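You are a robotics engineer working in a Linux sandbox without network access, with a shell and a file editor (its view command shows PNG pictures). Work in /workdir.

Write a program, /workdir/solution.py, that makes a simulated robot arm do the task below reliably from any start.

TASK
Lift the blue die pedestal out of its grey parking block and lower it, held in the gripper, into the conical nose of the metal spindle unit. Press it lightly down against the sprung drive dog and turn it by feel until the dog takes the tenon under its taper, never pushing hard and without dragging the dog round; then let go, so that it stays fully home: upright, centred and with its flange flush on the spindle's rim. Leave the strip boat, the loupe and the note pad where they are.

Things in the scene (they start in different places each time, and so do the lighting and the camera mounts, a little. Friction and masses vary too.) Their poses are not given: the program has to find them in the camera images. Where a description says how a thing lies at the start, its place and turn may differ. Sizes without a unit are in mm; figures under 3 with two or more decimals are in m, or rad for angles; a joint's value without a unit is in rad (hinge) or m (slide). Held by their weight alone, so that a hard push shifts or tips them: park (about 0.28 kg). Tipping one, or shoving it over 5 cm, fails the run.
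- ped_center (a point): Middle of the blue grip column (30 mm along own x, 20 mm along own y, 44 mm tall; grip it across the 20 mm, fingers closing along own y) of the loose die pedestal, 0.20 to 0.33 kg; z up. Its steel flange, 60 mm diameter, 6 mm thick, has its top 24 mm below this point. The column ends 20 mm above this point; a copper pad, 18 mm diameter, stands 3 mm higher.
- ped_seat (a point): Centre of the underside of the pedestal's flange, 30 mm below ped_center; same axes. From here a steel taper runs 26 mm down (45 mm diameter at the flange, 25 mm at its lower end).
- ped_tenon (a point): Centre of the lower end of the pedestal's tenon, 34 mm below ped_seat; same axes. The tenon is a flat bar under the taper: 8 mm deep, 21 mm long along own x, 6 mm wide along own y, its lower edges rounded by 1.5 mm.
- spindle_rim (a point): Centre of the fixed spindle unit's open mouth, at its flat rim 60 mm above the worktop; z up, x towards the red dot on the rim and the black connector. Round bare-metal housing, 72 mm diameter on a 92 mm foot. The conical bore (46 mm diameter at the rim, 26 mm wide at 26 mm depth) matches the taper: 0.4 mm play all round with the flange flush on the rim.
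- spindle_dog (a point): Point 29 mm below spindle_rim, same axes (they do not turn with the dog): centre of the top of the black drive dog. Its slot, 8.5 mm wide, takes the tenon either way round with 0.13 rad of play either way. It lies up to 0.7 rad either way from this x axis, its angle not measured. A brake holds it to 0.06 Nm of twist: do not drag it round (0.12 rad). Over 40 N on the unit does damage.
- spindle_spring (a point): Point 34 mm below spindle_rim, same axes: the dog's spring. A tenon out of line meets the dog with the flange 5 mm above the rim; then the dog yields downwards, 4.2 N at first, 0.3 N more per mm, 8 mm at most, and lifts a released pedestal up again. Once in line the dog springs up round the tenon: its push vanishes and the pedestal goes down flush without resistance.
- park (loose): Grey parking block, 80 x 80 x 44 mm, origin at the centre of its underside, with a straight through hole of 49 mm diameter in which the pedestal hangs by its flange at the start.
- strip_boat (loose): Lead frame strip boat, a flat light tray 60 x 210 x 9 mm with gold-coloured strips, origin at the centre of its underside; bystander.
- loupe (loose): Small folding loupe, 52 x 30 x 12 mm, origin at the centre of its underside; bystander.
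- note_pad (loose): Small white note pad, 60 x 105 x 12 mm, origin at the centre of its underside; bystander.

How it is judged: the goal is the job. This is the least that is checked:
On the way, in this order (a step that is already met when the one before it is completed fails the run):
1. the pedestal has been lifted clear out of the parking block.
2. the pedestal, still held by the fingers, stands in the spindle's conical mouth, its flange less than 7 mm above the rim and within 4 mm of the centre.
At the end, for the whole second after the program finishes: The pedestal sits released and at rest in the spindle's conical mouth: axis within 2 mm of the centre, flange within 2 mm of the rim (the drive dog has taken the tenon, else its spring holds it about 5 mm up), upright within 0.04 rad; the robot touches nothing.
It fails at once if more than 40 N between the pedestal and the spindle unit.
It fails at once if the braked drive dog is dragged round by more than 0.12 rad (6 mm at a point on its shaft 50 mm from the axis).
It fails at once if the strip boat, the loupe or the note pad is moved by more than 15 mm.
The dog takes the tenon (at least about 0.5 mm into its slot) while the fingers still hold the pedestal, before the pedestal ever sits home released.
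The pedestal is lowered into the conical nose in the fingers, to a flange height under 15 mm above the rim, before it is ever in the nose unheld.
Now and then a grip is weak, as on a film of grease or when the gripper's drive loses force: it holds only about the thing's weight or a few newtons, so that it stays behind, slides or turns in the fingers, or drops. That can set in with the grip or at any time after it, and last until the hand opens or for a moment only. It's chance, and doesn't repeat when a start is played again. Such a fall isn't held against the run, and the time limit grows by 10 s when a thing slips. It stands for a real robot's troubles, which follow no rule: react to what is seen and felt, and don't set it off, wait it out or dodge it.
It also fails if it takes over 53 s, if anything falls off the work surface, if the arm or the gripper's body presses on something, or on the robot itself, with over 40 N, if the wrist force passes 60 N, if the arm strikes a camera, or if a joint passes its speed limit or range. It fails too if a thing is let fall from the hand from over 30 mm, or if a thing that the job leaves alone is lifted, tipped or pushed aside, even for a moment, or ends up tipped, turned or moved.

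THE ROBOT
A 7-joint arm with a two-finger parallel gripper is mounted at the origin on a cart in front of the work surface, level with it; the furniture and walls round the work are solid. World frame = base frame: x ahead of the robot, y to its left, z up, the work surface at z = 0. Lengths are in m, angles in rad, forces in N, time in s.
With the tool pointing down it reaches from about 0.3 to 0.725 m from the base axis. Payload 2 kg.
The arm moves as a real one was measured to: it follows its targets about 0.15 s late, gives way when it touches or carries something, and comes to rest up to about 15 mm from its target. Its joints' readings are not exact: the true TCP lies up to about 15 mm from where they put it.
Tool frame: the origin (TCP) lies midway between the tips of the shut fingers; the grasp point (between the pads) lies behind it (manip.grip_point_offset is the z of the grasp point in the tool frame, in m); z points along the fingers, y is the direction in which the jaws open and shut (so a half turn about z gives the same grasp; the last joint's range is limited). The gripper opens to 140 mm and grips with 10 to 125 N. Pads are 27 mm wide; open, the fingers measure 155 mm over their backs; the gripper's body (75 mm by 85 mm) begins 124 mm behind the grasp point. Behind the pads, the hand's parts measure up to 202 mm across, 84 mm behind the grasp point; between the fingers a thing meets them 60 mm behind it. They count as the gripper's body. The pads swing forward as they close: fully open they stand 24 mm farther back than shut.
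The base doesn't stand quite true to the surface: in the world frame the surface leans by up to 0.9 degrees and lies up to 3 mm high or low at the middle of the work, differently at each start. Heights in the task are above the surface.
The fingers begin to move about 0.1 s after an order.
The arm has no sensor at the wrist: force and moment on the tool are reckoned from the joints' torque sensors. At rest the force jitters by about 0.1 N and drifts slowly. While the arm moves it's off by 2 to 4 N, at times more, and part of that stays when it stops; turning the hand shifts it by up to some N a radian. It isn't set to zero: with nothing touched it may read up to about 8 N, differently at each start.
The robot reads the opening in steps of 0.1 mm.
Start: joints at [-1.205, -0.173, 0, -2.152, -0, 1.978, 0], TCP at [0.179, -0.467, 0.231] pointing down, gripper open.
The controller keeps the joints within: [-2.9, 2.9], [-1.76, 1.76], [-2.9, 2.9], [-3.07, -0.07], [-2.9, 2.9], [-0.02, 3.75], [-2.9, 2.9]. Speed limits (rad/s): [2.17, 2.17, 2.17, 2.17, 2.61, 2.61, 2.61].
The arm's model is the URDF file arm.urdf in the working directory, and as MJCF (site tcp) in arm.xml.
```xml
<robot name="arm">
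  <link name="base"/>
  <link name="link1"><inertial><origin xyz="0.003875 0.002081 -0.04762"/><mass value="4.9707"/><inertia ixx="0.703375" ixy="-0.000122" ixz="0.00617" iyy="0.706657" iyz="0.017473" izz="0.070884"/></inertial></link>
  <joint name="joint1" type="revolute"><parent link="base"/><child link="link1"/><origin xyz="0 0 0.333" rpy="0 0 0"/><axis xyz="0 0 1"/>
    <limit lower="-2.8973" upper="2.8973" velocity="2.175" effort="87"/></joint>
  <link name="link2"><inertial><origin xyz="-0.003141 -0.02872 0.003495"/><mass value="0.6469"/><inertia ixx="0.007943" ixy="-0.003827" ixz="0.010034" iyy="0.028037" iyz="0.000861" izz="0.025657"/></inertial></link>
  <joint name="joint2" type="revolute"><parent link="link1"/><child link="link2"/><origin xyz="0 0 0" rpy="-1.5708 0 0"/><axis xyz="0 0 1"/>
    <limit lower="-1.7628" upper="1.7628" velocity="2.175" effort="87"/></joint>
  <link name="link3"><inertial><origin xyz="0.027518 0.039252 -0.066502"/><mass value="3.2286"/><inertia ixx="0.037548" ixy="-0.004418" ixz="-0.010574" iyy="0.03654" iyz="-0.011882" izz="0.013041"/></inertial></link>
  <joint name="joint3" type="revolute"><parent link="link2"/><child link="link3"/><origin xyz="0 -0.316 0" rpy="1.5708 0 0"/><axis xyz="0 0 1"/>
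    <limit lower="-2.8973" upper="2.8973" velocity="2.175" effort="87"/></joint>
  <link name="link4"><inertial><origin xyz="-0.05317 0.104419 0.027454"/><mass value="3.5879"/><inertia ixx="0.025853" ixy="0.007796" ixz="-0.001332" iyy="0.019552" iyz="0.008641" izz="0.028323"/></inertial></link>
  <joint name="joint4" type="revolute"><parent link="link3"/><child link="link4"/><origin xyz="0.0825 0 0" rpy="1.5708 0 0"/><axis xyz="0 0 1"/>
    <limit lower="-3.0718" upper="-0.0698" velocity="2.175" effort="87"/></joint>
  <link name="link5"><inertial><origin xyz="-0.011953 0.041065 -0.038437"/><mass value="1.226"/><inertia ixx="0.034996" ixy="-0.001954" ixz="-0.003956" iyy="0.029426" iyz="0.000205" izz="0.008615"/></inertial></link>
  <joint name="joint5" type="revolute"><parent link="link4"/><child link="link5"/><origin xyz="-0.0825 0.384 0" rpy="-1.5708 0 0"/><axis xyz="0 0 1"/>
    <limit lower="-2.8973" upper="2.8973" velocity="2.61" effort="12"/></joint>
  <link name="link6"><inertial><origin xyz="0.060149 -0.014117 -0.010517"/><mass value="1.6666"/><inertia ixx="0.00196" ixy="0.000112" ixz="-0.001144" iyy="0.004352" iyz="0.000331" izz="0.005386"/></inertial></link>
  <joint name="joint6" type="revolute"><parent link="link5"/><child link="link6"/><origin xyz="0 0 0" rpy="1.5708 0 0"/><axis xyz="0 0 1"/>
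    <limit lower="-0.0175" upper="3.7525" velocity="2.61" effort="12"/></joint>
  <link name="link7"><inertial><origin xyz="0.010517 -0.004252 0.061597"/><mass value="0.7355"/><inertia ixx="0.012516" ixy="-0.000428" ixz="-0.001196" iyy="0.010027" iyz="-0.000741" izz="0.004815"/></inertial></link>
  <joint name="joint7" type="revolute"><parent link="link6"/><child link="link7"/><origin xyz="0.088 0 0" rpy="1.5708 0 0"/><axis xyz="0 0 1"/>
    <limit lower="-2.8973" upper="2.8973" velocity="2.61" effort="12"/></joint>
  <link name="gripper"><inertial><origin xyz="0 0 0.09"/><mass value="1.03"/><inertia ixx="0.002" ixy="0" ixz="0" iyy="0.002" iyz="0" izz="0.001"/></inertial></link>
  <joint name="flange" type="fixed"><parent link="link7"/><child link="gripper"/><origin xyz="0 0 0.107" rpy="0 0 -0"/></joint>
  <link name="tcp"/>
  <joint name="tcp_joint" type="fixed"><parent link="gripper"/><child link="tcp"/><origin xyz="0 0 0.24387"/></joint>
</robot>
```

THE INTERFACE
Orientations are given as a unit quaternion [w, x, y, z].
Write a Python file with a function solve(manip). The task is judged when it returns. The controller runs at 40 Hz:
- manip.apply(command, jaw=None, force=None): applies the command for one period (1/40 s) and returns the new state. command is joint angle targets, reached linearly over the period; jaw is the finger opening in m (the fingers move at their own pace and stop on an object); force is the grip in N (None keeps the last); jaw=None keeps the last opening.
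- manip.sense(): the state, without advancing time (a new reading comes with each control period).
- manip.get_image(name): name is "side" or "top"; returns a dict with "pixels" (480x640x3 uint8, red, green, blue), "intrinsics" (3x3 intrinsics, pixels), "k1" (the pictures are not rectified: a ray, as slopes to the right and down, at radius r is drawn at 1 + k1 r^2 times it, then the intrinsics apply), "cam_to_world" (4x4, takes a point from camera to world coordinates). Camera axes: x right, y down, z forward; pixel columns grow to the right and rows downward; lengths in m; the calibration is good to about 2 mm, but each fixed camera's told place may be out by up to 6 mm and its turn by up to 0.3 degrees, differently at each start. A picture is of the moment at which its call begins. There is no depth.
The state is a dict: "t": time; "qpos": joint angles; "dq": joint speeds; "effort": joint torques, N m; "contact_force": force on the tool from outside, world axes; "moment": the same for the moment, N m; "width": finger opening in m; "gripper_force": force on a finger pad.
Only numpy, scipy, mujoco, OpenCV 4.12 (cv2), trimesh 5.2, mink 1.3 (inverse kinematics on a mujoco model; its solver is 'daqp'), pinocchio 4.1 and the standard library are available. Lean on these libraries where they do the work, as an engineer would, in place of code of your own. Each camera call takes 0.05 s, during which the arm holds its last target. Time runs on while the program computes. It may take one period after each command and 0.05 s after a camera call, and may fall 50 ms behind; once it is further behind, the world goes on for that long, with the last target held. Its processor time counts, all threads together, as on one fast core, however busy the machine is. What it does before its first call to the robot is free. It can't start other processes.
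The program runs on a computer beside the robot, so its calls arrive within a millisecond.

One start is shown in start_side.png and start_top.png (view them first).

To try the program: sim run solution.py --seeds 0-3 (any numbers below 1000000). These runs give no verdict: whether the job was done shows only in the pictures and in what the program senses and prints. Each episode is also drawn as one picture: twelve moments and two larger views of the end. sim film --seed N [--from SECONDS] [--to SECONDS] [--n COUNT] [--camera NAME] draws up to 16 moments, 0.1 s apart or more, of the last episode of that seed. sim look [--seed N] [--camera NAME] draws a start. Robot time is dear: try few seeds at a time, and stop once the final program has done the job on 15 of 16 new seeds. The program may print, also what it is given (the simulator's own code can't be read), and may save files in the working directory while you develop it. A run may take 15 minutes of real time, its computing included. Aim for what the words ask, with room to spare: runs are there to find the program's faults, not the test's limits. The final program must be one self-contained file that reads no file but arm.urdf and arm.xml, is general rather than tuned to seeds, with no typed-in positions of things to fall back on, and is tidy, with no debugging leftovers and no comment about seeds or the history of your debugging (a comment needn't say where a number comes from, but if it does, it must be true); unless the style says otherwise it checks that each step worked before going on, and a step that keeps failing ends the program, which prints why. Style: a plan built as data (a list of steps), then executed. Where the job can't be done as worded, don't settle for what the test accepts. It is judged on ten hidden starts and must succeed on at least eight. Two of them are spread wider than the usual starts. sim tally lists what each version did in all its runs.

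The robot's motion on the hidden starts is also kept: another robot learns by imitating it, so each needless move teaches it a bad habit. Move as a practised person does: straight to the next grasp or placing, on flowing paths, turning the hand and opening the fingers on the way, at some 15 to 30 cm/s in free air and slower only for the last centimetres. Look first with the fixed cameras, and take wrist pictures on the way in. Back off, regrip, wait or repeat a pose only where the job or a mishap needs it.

View /workdir/start_side.png

View /workdir/start_top.png

```bash
cd /workdir; ls -la; cat arm.xml; sim --help; nproc
```

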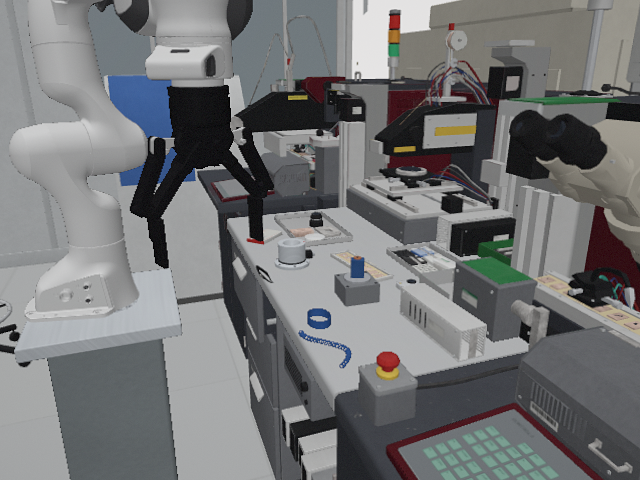

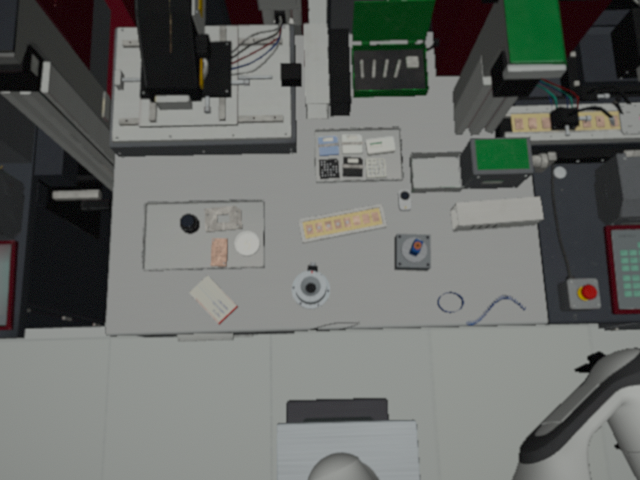

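```text
total 828
drwxr-xr-x  3 agent agent   4096 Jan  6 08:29 .
drwxr-xr-x 23 root  root    4096 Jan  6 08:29 ..
-rw-r--r--  1 agent agent   3564 Jan  1  1970 arm.urdf
-rw-r--r--  1 agent agent   2537 Jan  1  1970 arm.xml
drwxr-xr-x  2 agent agent   4096 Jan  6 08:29 pics
-rw-r--r--  1 agent agent 449578 Jan  1  1970 start_side.png
-rw-r--r--  1 agent agent 374534 Jan  1  1970 start_top.png
<mujoco model="arm">
  <compiler angle="radian" eulerseq="XYZ"/>
  <worldbody>
    <body name="link1" pos="0 0 0.333" euler="0 0 0">
      <joint name="joint1" axis="0 0 1" range="-2.8973 2.8973" armature="0.135"/>
      <inertial pos="0.003875 0.002081 -0.04762" mass="4.9707" fullinertia="0.703375 0.706657 0.070884 -0.000122 0.00617 0.017473"/>
      <body name="link2" pos="0 0 0" euler="-1.5708 0 0">
        <joint name="joint2" axis="0 0 1" range="-1.7628 1.7628" armature="0.271"/>
        <inertial pos="-0.003141 -0.02872 0.003495" mass="0.6469" fullinertia="0.007943 0.028037 0.025657 -0.003827 0.010034 0.000861"/>
        <body name="link3" pos="0 -0.316 0" euler="1.5708 0 0">
          <joint name="joint3" axis="0 0 1" range="-2.8973 2.8973" armature="0.0984"/>
          <inertial pos="0.027518 0.039252 -0.066502" mass="3.2286" fullinertia="0.037548 0.03654 0.013041 -0.004418 -0.010574 -0.011882"/>
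          <body name="link4" pos="0.0825 0 0" euler="1.5708 0 0">
            <joint name="joint4" axis="0 0 1" range="-3.0718 -0.0698" armature="0.0771"/>
            <inertial pos="-0.05317 0.104419 0.027454" mass="3.5879" fullinertia="0.025853 0.019552 0.028323 0.007796 -0.001332 0.008641"/>
            <body name="link5" pos="-0.0825 0.384 0" euler="-1.5708 0 0">
              <joint name="joint5" axis="0 0 1" range="-2.8973 2.8973" armature="0.0378"/>
              <inertial pos="-0.011953 0.041065 -0.038437" mass="1.226" fullinertia="0.034996 0.029426 0.008615 -0.001954 -0.003956 0.000205"/>
              <body name="link6" pos="0 0 0" euler="1.5708 0 0">
                <joint name="joint6" axis="0 0 1" range="-0.0175 3.7525" armature="0.0402"/>
                <inertial pos="0.060149 -0.014117 -0.010517" mass="1.6666" fullinertia="0.00196 0.004352 0.005386 0.000112 -0.001144 0.000331"/>
                <body name="link7" pos="0.088 0 0" euler="1.5708 0 0">
                  <joint name="joint7" axis="0 0 1" range="-2.8973 2.8973" armature="0.0228"/>
                  <inertial pos="0.010517 -0.004252 0.061597" mass="0.7355" fullinertia="0.012516 0.010027 0.004815 -0.000428 -0.001196 -0.000741"/>
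                  <body name="gripper" pos="0 0 0.107" euler="0 0 -0">
                    <inertial pos="0 0 0.090" mass="1.03" diaginertia="0.002 0.002 0.001"/>
                    <site name="tcp" pos="0 0 0.24387"/>
                  </body>
                </body>
              </body>
            </body>
          </body>
        </body>
      </body>
    </body>
  </worldbody>
</mujoco>usage: sim [-h] {run,look,film,tally} ...

positional arguments:
  {run,look,film,tally}

options:
  -h, --help            show this help message and exit
4
```

```bash
cd /workdir; sim run --help; sim look --help; sim film --help; sim tally; ls pics
cat > probe.py <<'E'
import numpy as np, pickle, time, os
def solve(manip):
    s=manip.sense(); print(s); print([a for a in dir(manip) if not a.startswith('_')], manip.grip_point_offset)
    d={n:manip.get_image(n) for n in ('top','side')}
    d2={n:manip.get_image(n) for n in ('top','side')}
    for n in d: print({k:v for k,v in d[n].items() if k!='pixels'}, np.std(d[n]['pixels'].astype(float)-d2[n]['pixels']))
    os.makedirs('data',exist_ok=True)
    pickle.dump(d,open('data/%d.pkl'%(time.time()*1000),'wb'))
E
sim run probe.py --seeds 0-1
```

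```text
usage: sim run [-h] [--seeds SEEDS] [--film] program

positional arguments:
  program

options:
  -h, --help     show this help message and exit
  --seeds SEEDS
  --film
usage: sim look [-h] [--seed SEED] [--camera CAMERA]

options:
  -h, --help       show this help message and exit
  --seed SEED
  --camera CAMERA
usage: sim film [-h] [--seed SEED] [--from START] [--to STOP] [--n N]
                [--camera CAMERA]

options:
  -h, --help       show this help message and exit
  --seed SEED
  --from START
  --to STOP
  --n N
  --camera CAMERA
no runs yet
seed 0: ran (1.5 s)
  peaks (forces smoothed over 0.04 s; joint_speed as a share of its limit): {'wrist_N': 0.07, 'joint_speed': 0.0}
  printed:
    {'t': 0.0, 'qpos': array([-1.20501767e+00, -1.70761732e-01,  3.34612823e-05, -2.15155136e+00,
           -1.19524127e-07,  1.97845774e+00,  3.29198931e-05]), 'dq': array([-3.08087130e-03, -1.41350226e-03, -2.68722348e-03, -3.58738370e-05,
            1.38020033e-03,  5.24798280e-03,  6.18807025e-04]), 'effort': array([-1.49589721e+00, -2.76213063e+01, -1.66957608e+00,  2.59949321e+01,
            2.36087751e-01,  3.18159754e+00,  2.19988818e-02]), 'contact_force': array([ 2.1659029 ,  1.80059286, -2.86530175]), 'moment': array([ 0.27838677, -0.22430132,  0.06825366]), 'gripper_force': 0.0, 'width': 0.14003900000000002}
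    ['Unreachable', 'apply', 'get_image', 'grip_point_offset', 'sense'] -0.0188
    {'intrinsics': array([[578.09604364,   0.        , 320.55663894],
           [  0.        , 578.09604364, 242.86117152],
           [  0.        ,   0.        ,   1.        ]]), 'k1': 0.027629497602533224, 'cam_to_world': array([[-0.00423067, -0.97742108,  0.21125847,  0.27187679],
           [-0.99996482,  0.00566518,  0.00618555,  0.05552196],
           [-0.0072427 , -0.21122487, -0.97741066,  1.37016996],
           [ 0.        ,  0.        ,  0.        ,  1.        ]])} 1.4811002892198768
    {'intrinsics': array([[505.96847129,   0.        , 321.74534942],
           [  0.        , 505.96847129, 232.70576479],
           [  0.        ,   0.        ,   1.        ]]), 'k1': 0.023910467765159336, 'cam_to_world': array([[ 0.93007635, -0.13756805,  0.34063618,  0.08810624],
           [-0.3664623 , -0.28242177,  0.88653445, -1.12424627],
           [-0.02575575, -0.94937504, -0.31308731,  0.48830325],
           [ 0.        ,  0.        ,  0.        ,  1.        ]])} 1.7100452555414432
seed 1: ran (1.5 s)
  peaks (forces smoothed over 0.04 s; joint_speed as a share of its limit): {'wrist_N': 0.06, 'joint_speed': 0.0}
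  printed:
    {'t': 0.0, 'qpos': array([-1.20499635e+00, -1.70748390e-01,  3.91987733e-06, -2.15157369e+00,
            5.73282795e-06,  1.97850990e+00, -8.83063692e-06]), 'dq': array([-0.0025152 , -0.00041576,  0.0034726 ,  0.00258687,  0.00186666,
            0.00334466,  0.00141718]), 'effort': array([  1.14862706, -27.03500629,   1.05370221,  24.07492185,
             0.7853058 ,   2.36826565,  -0.11440637]), 'contact_force': array([-0.38449869, -3.40082571, -0.78430004]), 'moment': array([-0.02157771,  0.00479577, -0.05686814]), 'gripper_force': 0.0, 'width': 0.14003900000000002}
    ['Unreachable', 'apply', 'get_image', 'grip_point_offset', 'sense'] -0.0188
    {'intrinsics': array([[578.09604364,   0.        , 320.55663894],
           [  0.        , 578.09604364, 242.86117152],
           [  0.        ,   0.        ,   1.        ]]), 'k1': 0.027629497602533224, 'cam_to_world': array([[-0.01893584, -0.98430026,  0.17548341,  0.28824314],
           [-0.99981188,  0.01790457, -0.00745826,  0.0573908 ],
           [ 0.00419921, -0.17559163, -0.98445414,  1.36594464],
           [ 0.        ,  0.        ,  0.        ,  1.        ]])} 1.5452407416574963
    {'intrinsics': array([[505.96847129,   0.        , 321.74534942],
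           [  0.        , 505.96847129, 232.70576479],
           [  0.        ,   0.        ,   1.        ]]), 'k1': 0.023910467765159336, 'cam_to_world': array([[ 0.93458606, -0.14589023,  0.32444557,  0.1120466 ],
           [-0.3550735 , -0.32688318,  0.87582544, -1.1147085 ],
           [-0.02171858, -0.93373627, -0.35730222,  0.52467752],
           [ 0.        ,  0.        ,  0.        ,  1.        ]])} 1.7384823174043957
2 run
```

```bash
cd /workdir; cat > probe.py <<'E'
import numpy as np, pickle, time, os
def solve(manip):
    d={n:manip.get_image(n) for n in ('top','side')}
    pickle.dump(d,open('data/%d.pkl'%(len(os.listdir('data'))),'wb'))
E
ls data pics; rm data/*; time sim run probe.py --seeds 0-15 | tail -3; ls data pics
```

```text
data:
1799224304218.pkl
1799224304527.pkl

pics:
seed 15: ran (1.4 s)
  peaks (forces smoothed over 0.04 s; joint_speed as a share of its limit): {'wrist_N': 0.05, 'joint_speed': 0.0}
16 run
data:
0.pkl
1.pkl
10.pkl
11.pkl
12.pkl
13.pkl
14.pkl
15.pkl
2.pkl
3.pkl
4.pkl
5.pkl
6.pkl
7.pkl
8.pkl
9.pkl

pics:

real	0m38.240s
user	0m0.062s
sys	0m0.022s
```

```bash
cd /workdir; cat > view.py <<'E'
import pickle,cv2,numpy as np
D=[pickle.load(open(f'data/{i}.pkl','rb')) for i in range(16)]
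for n,(x0,x1,y0,y1) in (('top',(130,530,130,360)),('side',(170,570,170,400))):
    im=np.vstack([np.hstack([D[4*r+c][n]['pixels'][y0:y1,x0:x1] for c in range(4)]) for r in range(4)])
    cv2.imwrite(f'pics/all_{n}.png',im[...,::-1])
a=cv2.imread('start_top.png')[220:320,280:450];b=cv2.imread('start_side.png')[220:320,250:420]
cv2.imwrite('pics/z.png',cv2.resize(np.vstack([a,b]),None,fx=7,fy=7,interpolation=cv2.INTER_CUBIC))
E
python3 view.py
```

View /workdir/pics/all_top.png

View /workdir/pics/all_side.png

View /workdir/pics/z.png

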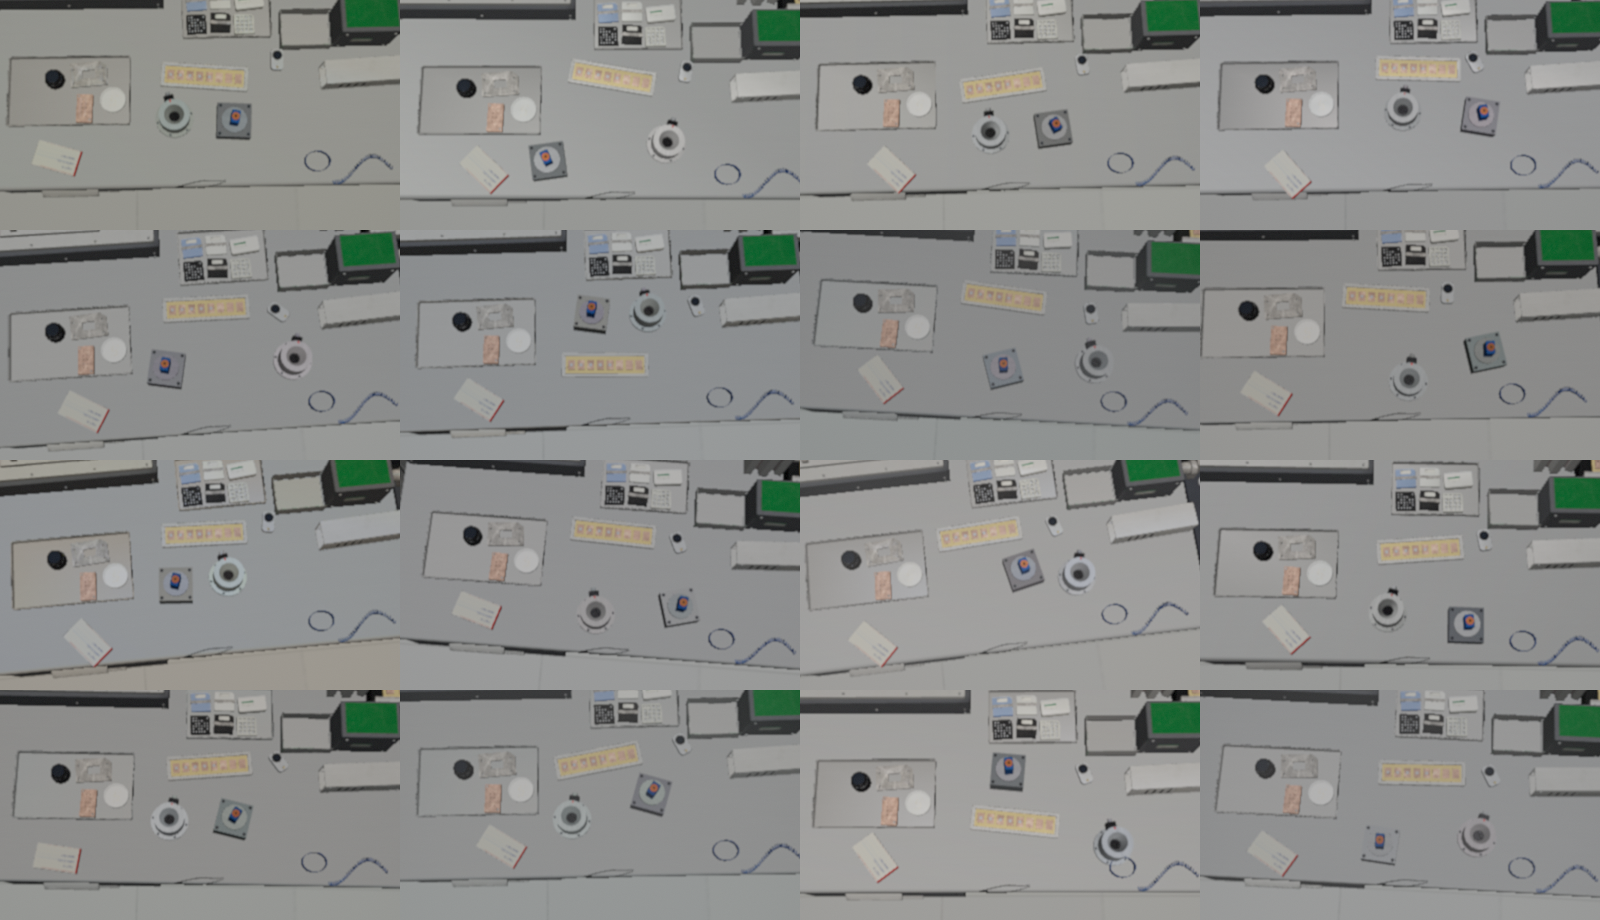

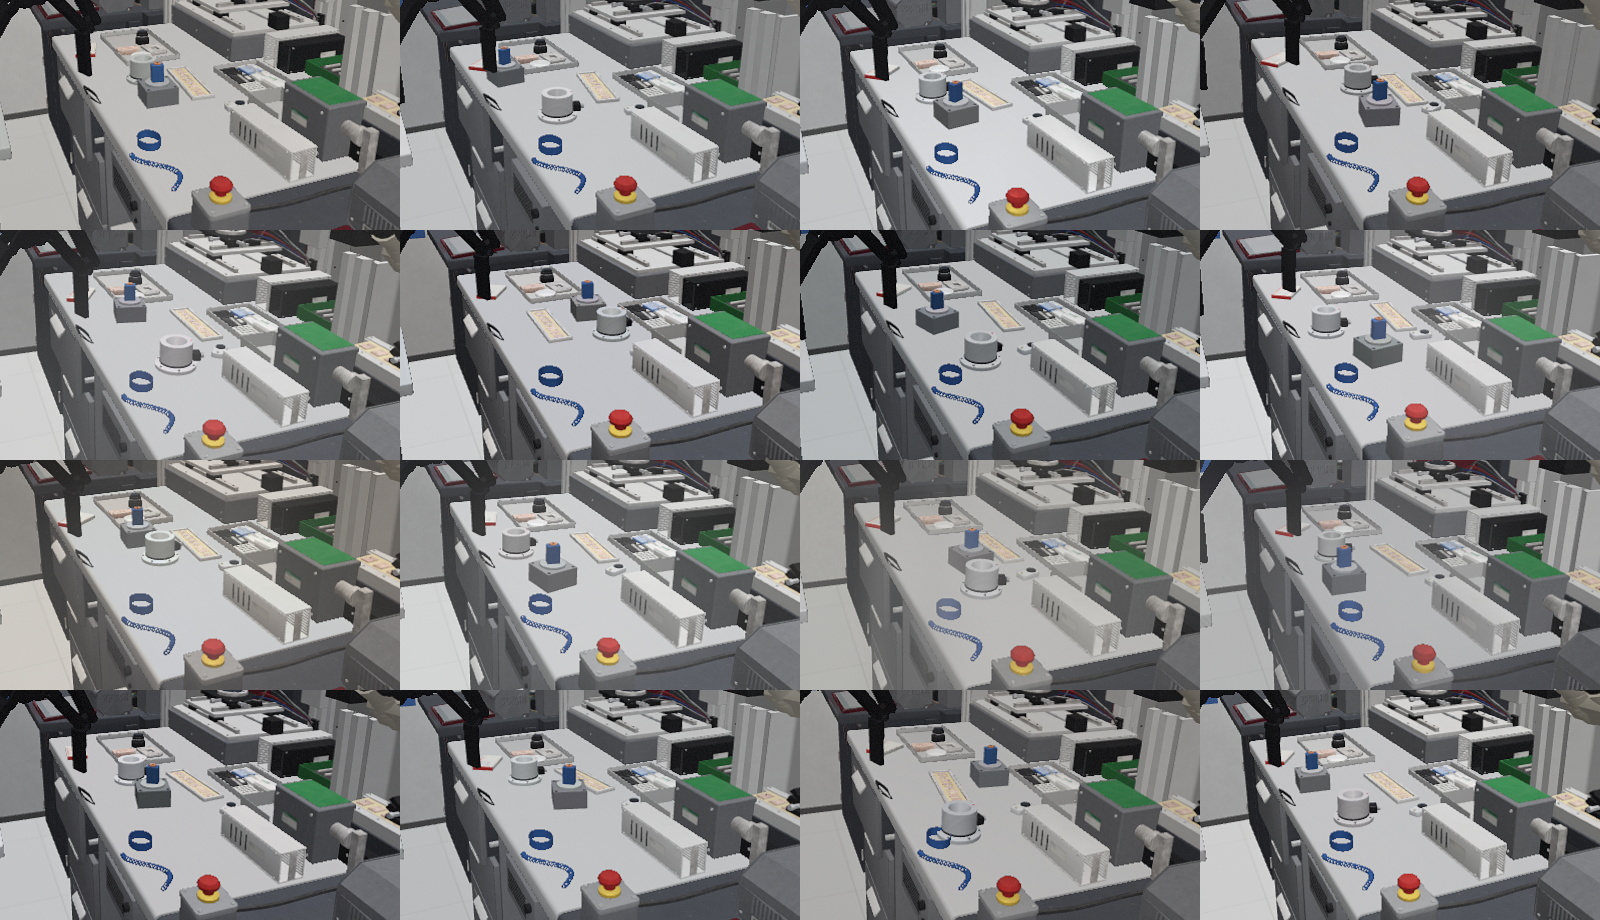

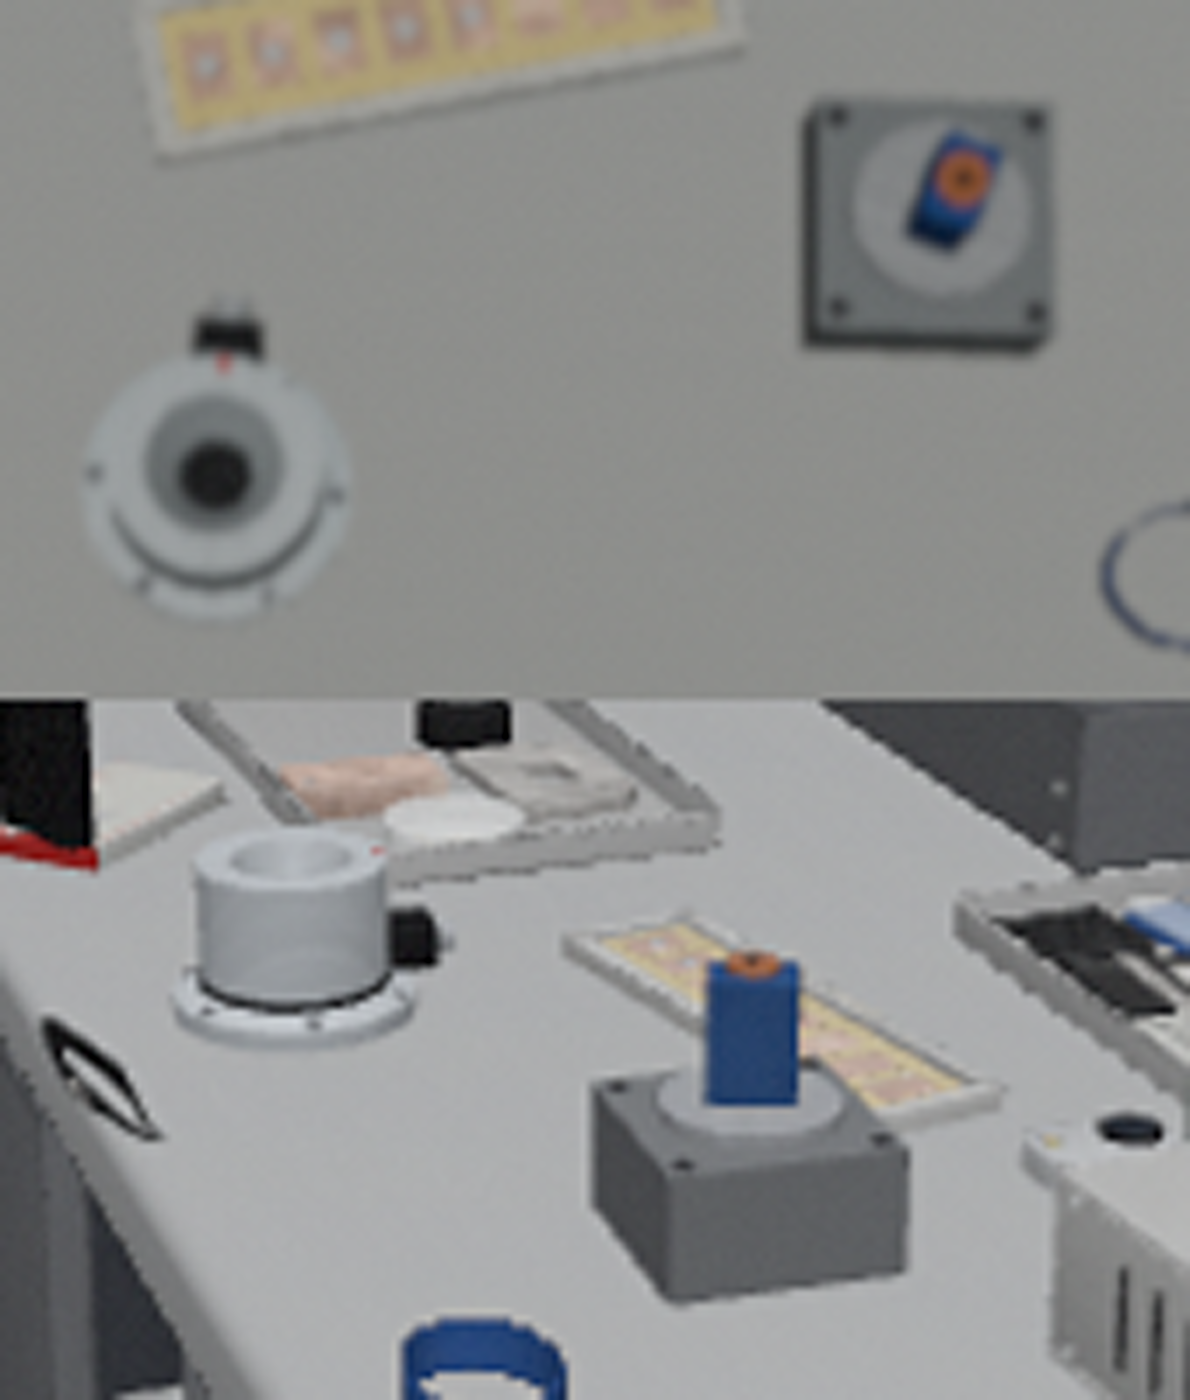

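```bash
cd /workdir; cat > v1.py <<'E'
import pickle,cv2,numpy as np
def proj(im,P):
    T=im['cam_to_world'];K=im['intrinsics'];p=(np.asarray(P)-T[:3,3])@T[:3,:3]
    s=p[...,:2]/p[...,2:];s=s*(1+im['k1']*(s**2).sum(-1,keepdims=True))
    return s*K[0,0]+K[:2,2]
def ortho(im,z,x0=.3,x1=.73,y0=-.4,y1=.4,r=.002):
    X,Y=np.meshgrid(np.arange(x0,x1,r),np.arange(y0,y1,r),indexing='ij')
    uv=proj(im,np.stack([X,Y,X*0+z],-1)).astype(np.float32)
    return cv2.remap(im['pixels'],uv[...,0],uv[...,1],cv2.INTER_LINEAR),X,Y
if __name__=='__main__':
  rows=[]
  for i in range(16):
    d=pickle.load(open(f'data/{i}.pkl','rb'))
    o,X,Y=ortho(d['top'],.097);o=o.astype(np.float32)
    b=np.clip(o[...,2]-o[...,0],0,None); c=np.clip(o[...,0]-o[...,2],0,None)
    s=cv2.GaussianBlur(c,(0,0),2)*cv2.GaussianBlur(np.clip(b-15,0,None),(0,0),4)
    k=np.unravel_index(s.argmax(),s.shape);p=np.array([X[k],Y[k],.07])
    o,X,Y=ortho(d['top'],.04);g=o.mean(-1).astype(np.float32)
    r=np.hypot(*np.mgrid[-17:18,-17:18])*2
    t=np.where(r<13,0,np.where(r<23,.7,1)).astype(np.float32)
    m=cv2.matchTemplate(g,t,cv2.TM_CCOEFF_NORMED);m=np.pad(m,17)
    k=np.unravel_index(m.argmax(),m.shape);q=np.array([X[k],Y[k],.04])
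    print(i,p.round(3),q.round(3),m.max())
    row=[]
    for n in('top','side'):
      for P in (p,q):
        u,v=proj(d[n],P).round().astype(int);row.append(cv2.resize(d[n]['pixels'][v-30:v+30,u-30:u+30],None,fx=4,fy=4,interpolation=cv2.INTER_CUBIC))
    rows.append(np.hstack(row))
  cv2.imwrite('pics/z.png',np.hstack([np.vstack(rows[:5]),np.vstack([rows[j] for j in (6,10,11,14,15)])])[...,::-1])
E
python3 v1.py
```

View /workdir/pics/z.png

```text
0 [ 0.504 -0.05   0.07 ] [0.522 0.086 0.04 ] 0.8565733
1 [0.446 0.164 0.07 ] [ 0.492 -0.114  0.04 ] 0.84221476
2 [ 0.5   -0.096  0.07 ] [0.498 0.058 0.04 ] 0.8545771
3 [ 0.526 -0.158  0.07 ] [0.552 0.024 0.04 ] 0.80919546
4 [0.506 0.106 0.07 ] [0.612 0.362 0.04 ] 0.78013325
5 [0.622 0.044 0.07 ] [0.628 0.044 0.04 ] 0.7823872
6 [0.474 0.012 0.07 ] [ 0.634 -0.19   0.04 ] 0.7762542
7 [ 0.508 -0.192  0.07 ] [ 0.448 -0.014  0.04 ] 0.869941
8 [0.526 0.078 0.07 ] [ 0.544 -0.05   0.04 ] 0.8038412
9 [ 0.484 -0.146  0.07 ] [0.46 0.05 0.04] 0.88025975
10 [ 0.542 -0.046  0.07 ] [ 0.518 -0.18   0.04 ] 0.7997909
11 [ 0.436 -0.118  0.07 ] [0.472 0.062 0.04 ] 0.86056286
12 [ 0.508 -0.054  0.07 ] [0.51  0.098 0.04 ] 0.8515354
13 [ 0.554 -0.08   0.07 ] [0.508 0.108 0.04 ] 0.8587311
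14 [0.636 0.018 0.07 ] [ 0.466 -0.234  0.04 ] 0.77875143
15 [0.446 0.078 0.07 ] [0.452 0.08  0.04 ] 0.7863313
```

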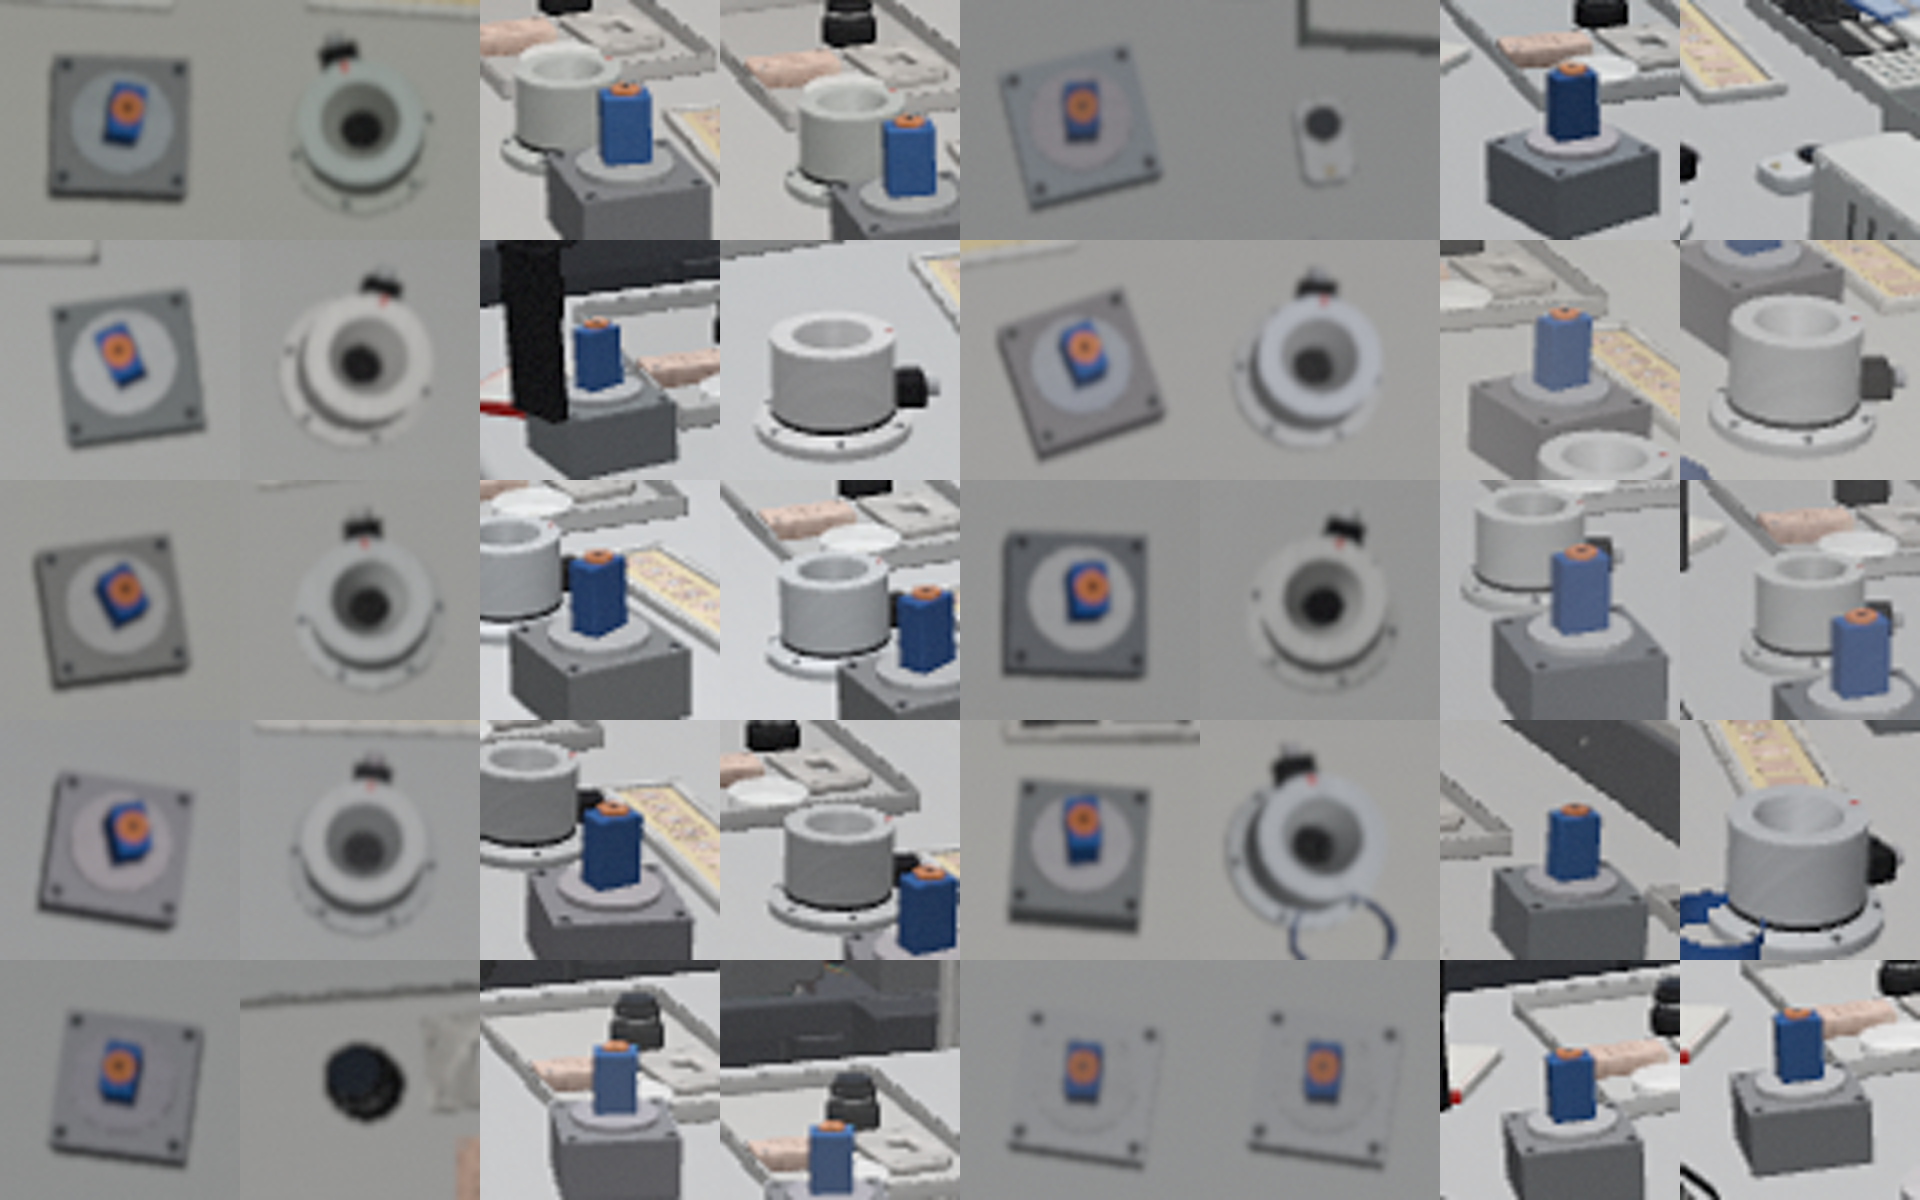

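```bash
cd /workdir; cat > kin.py <<'E'
import numpy as np, mujoco
from scipy.spatial.transform import Rotation as Ro
M=mujoco.MjModel.from_xml_path('arm.xml');Dd=mujoco.MjData(M)
def fk(q):
    Dd.qpos[:]=q;mujoco.mj_kinematics(M,Dd);return Dd.site_xpos[0].copy(),Dd.site_xmat[0].reshape(3,3).copy()
def jac(q):
    fk(q);mujoco.mj_comPos(M,Dd);J=np.zeros((6,7));mujoco.mj_jacSite(M,Dd,J[:3],J[3:],0);return J
def down(y): return Ro.from_euler('z',y).as_matrix()@np.diag([1.,-1,-1])
def ik(q,p,R):
    q=q.copy()
    for _ in range(4):
        a,B=fk(q);e=np.r_[p-a,Ro.from_matrix(R@B.T).as_rotvec()];J=jac(q);k=[0,1,3,4,5,6]
        q[k]+=np.linalg.solve(J[:,k],e)
    return q
E
cat > e1.py <<'E'
import numpy as np, pickle, os, cv2
exec(open('kin.py').read()); exec(open('v1.py').read().split("if __name__")[0])
def solve(manip):
    L=[];I=[]
    top=manip.get_image('top');side=manip.get_image('side');I.append((manip.sense(),top,side))
    o,X,Y=ortho(top,.097);o=o.astype(np.float32)
    b=np.clip(o[...,2]-o[...,0],0,None); c=np.clip(o[...,0]-o[...,2],0,None)
    s=cv2.GaussianBlur(c,(0,0),2)*cv2.GaussianBlur(np.clip(b-15,0,None),(0,0),4)
    k=np.unravel_index(s.argmax(),s.shape);P=np.array([X[k],Y[k],0])
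    q=manip.sense()['qpos'].copy();q[2]=0;p,R=fk(q);y=np.arctan2(R[1,0],R[0,0]);print(p,R,y)
    st=dict(q=q,p=p,y=y)
    def go(p1,y1,T,jaw=None,wait=.5,pic=True):
        n=int(T*40)
        for i in range(n+int(wait*40)):
            u=min(1,(i+1)/n);u=u**3*(10-15*u+6*u*u)
            st['q']=ik(st['q'],st['p']+(p1-st['p'])*u,down(st['y']+(y1-st['y'])*u))
            s=manip.apply(st['q'],jaw=jaw);L.append(dict(s,cmd=st['q'].copy()))
        st['p']=p1;st['y']=y1
        if pic:I.append((manip.sense(),manip.get_image('top'),manip.get_image('side')))
    go(P+[-.03,-.15,.2],0,2,.06)
    go(P+[0,0,.17],0,1)
    go(P+[0,0,.12],0,1,wait=1)
    go(P+[0,0,.14],0,4,pic=False)
    go(P+[0,0,.12],0,4,pic=False)
    go(P+[0.01,0,.12],0,2,pic=False)
    go(P+[0.01,0.01,.12],0,2,pic=False)
    go(P+[0.01,0.01,.12],-.7,1.5)
    go(P+[0.01,0.01,.12],.7,5)
    pickle.dump((L,I,P),open('e1_%d.pkl'%len([f for f in os.listdir('.') if f.startswith('e1_')]),'wb'))
E
sim run e1.py --seeds 0-1
cat > p1.py <<'E'
import pickle,sys,cv2,matplotlib;matplotlib.use('Agg');import matplotlib.pyplot as plt
from kin import *;from v1 import proj
fig,ax=plt.subplots(5,2,figsize=(20,14));rows=[]
for c in range(2):
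    L,I,P=pickle.load(open(f'e1_{c}.pkl','rb'));t=[s['t'] for s in L]
    a=np.array([fk(s['qpos'])[0] for s in L]);b=np.array([fk(s['cmd'])[0] for s in L])
    ax[0,c].plot(t,(a-a[-1])*1e3);ax[0,c].plot(t,(b-a[-1])*1e3,':');ax[0,c].set_ylim(-25,35)
    ax[1,c].plot(t,[s['qpos']-s['cmd'] for s in L]);ax[1,c].set_ylim(-.03,.03);ax[1,c].legend(range(7))
    ax[2,c].plot(t,[s['contact_force'] for s in L]);ax[3,c].plot(t,[s['moment'] for s in L]);ax[4,c].plot(t,[s['effort'][6] for s in L])
    for j in (1,2):
      row=[]
      for it in I:
        p=fk(it[0]['qpos'])[0];uv=proj(it[j],p);u,v=uv.round().astype(int)
        im=cv2.resize(np.pad(it[j]['pixels'],((300,300),(300,300),(0,0)))[v+300-70:v+340,u+245:u+355],None,fx=3,fy=3,interpolation=cv2.INTER_CUBIC);cv2.circle(im,(166,211),2,(255,0,0),-1);row.append(im)
      rows.append(np.hstack(row))
plt.tight_layout();plt.savefig('pics/p.png',dpi=90);cv2.imwrite('pics/z.png',np.vstack(rows)[...,::-1])
E
python3 p1.py
```

```text
seed 0: ran (29.4 s)
  peaks (forces smoothed over 0.04 s; joint_speed as a share of its limit): {'wrist_N': 1.83, 'joint_speed': 0.61}
  printed:
    [ 0.17881118 -0.46677873  0.22994569] [[ 3.57712588e-01 -9.33831387e-01 -8.03303744e-04]
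     [-9.33828920e-01 -3.57713489e-01  2.14664933e-03]
     [-2.29196110e-03 -1.77352175e-05 -9.99997373e-01]] -1.2049780707660969
seed 1: ran (29.4 s)
  peaks (forces smoothed over 0.04 s; joint_speed as a share of its limit): {'wrist_N': 1.96, 'joint_speed': 0.37}
  printed:
    [ 0.17879343 -0.46680352  0.22996749] [[ 3.57681930e-01 -9.33843120e-01 -8.15247884e-04]
     [-9.33840768e-01 -3.57682859e-01  2.09572749e-03]
     [-2.24868089e-03  1.17078560e-05 -9.99997472e-01]] -1.2050109385830143
seed 0 drawn, picture: /workdir/pics/film_20_0.png
seed 1 drawn, picture: /workdir/pics/film_20_1.png
2 run
Traceback (most recent call last):
  File "/workdir/p1.py", line 1, in <module>
    import pickle,sys,cv2,matplotlib;matplotlib.use('Agg');import matplotlib.pyplot as plt
    ^^^^^^^^^^^^^^^^^^^^^^^^^^^^^^^^
ModuleNotFoundError: No module named 'matplotlib'
```

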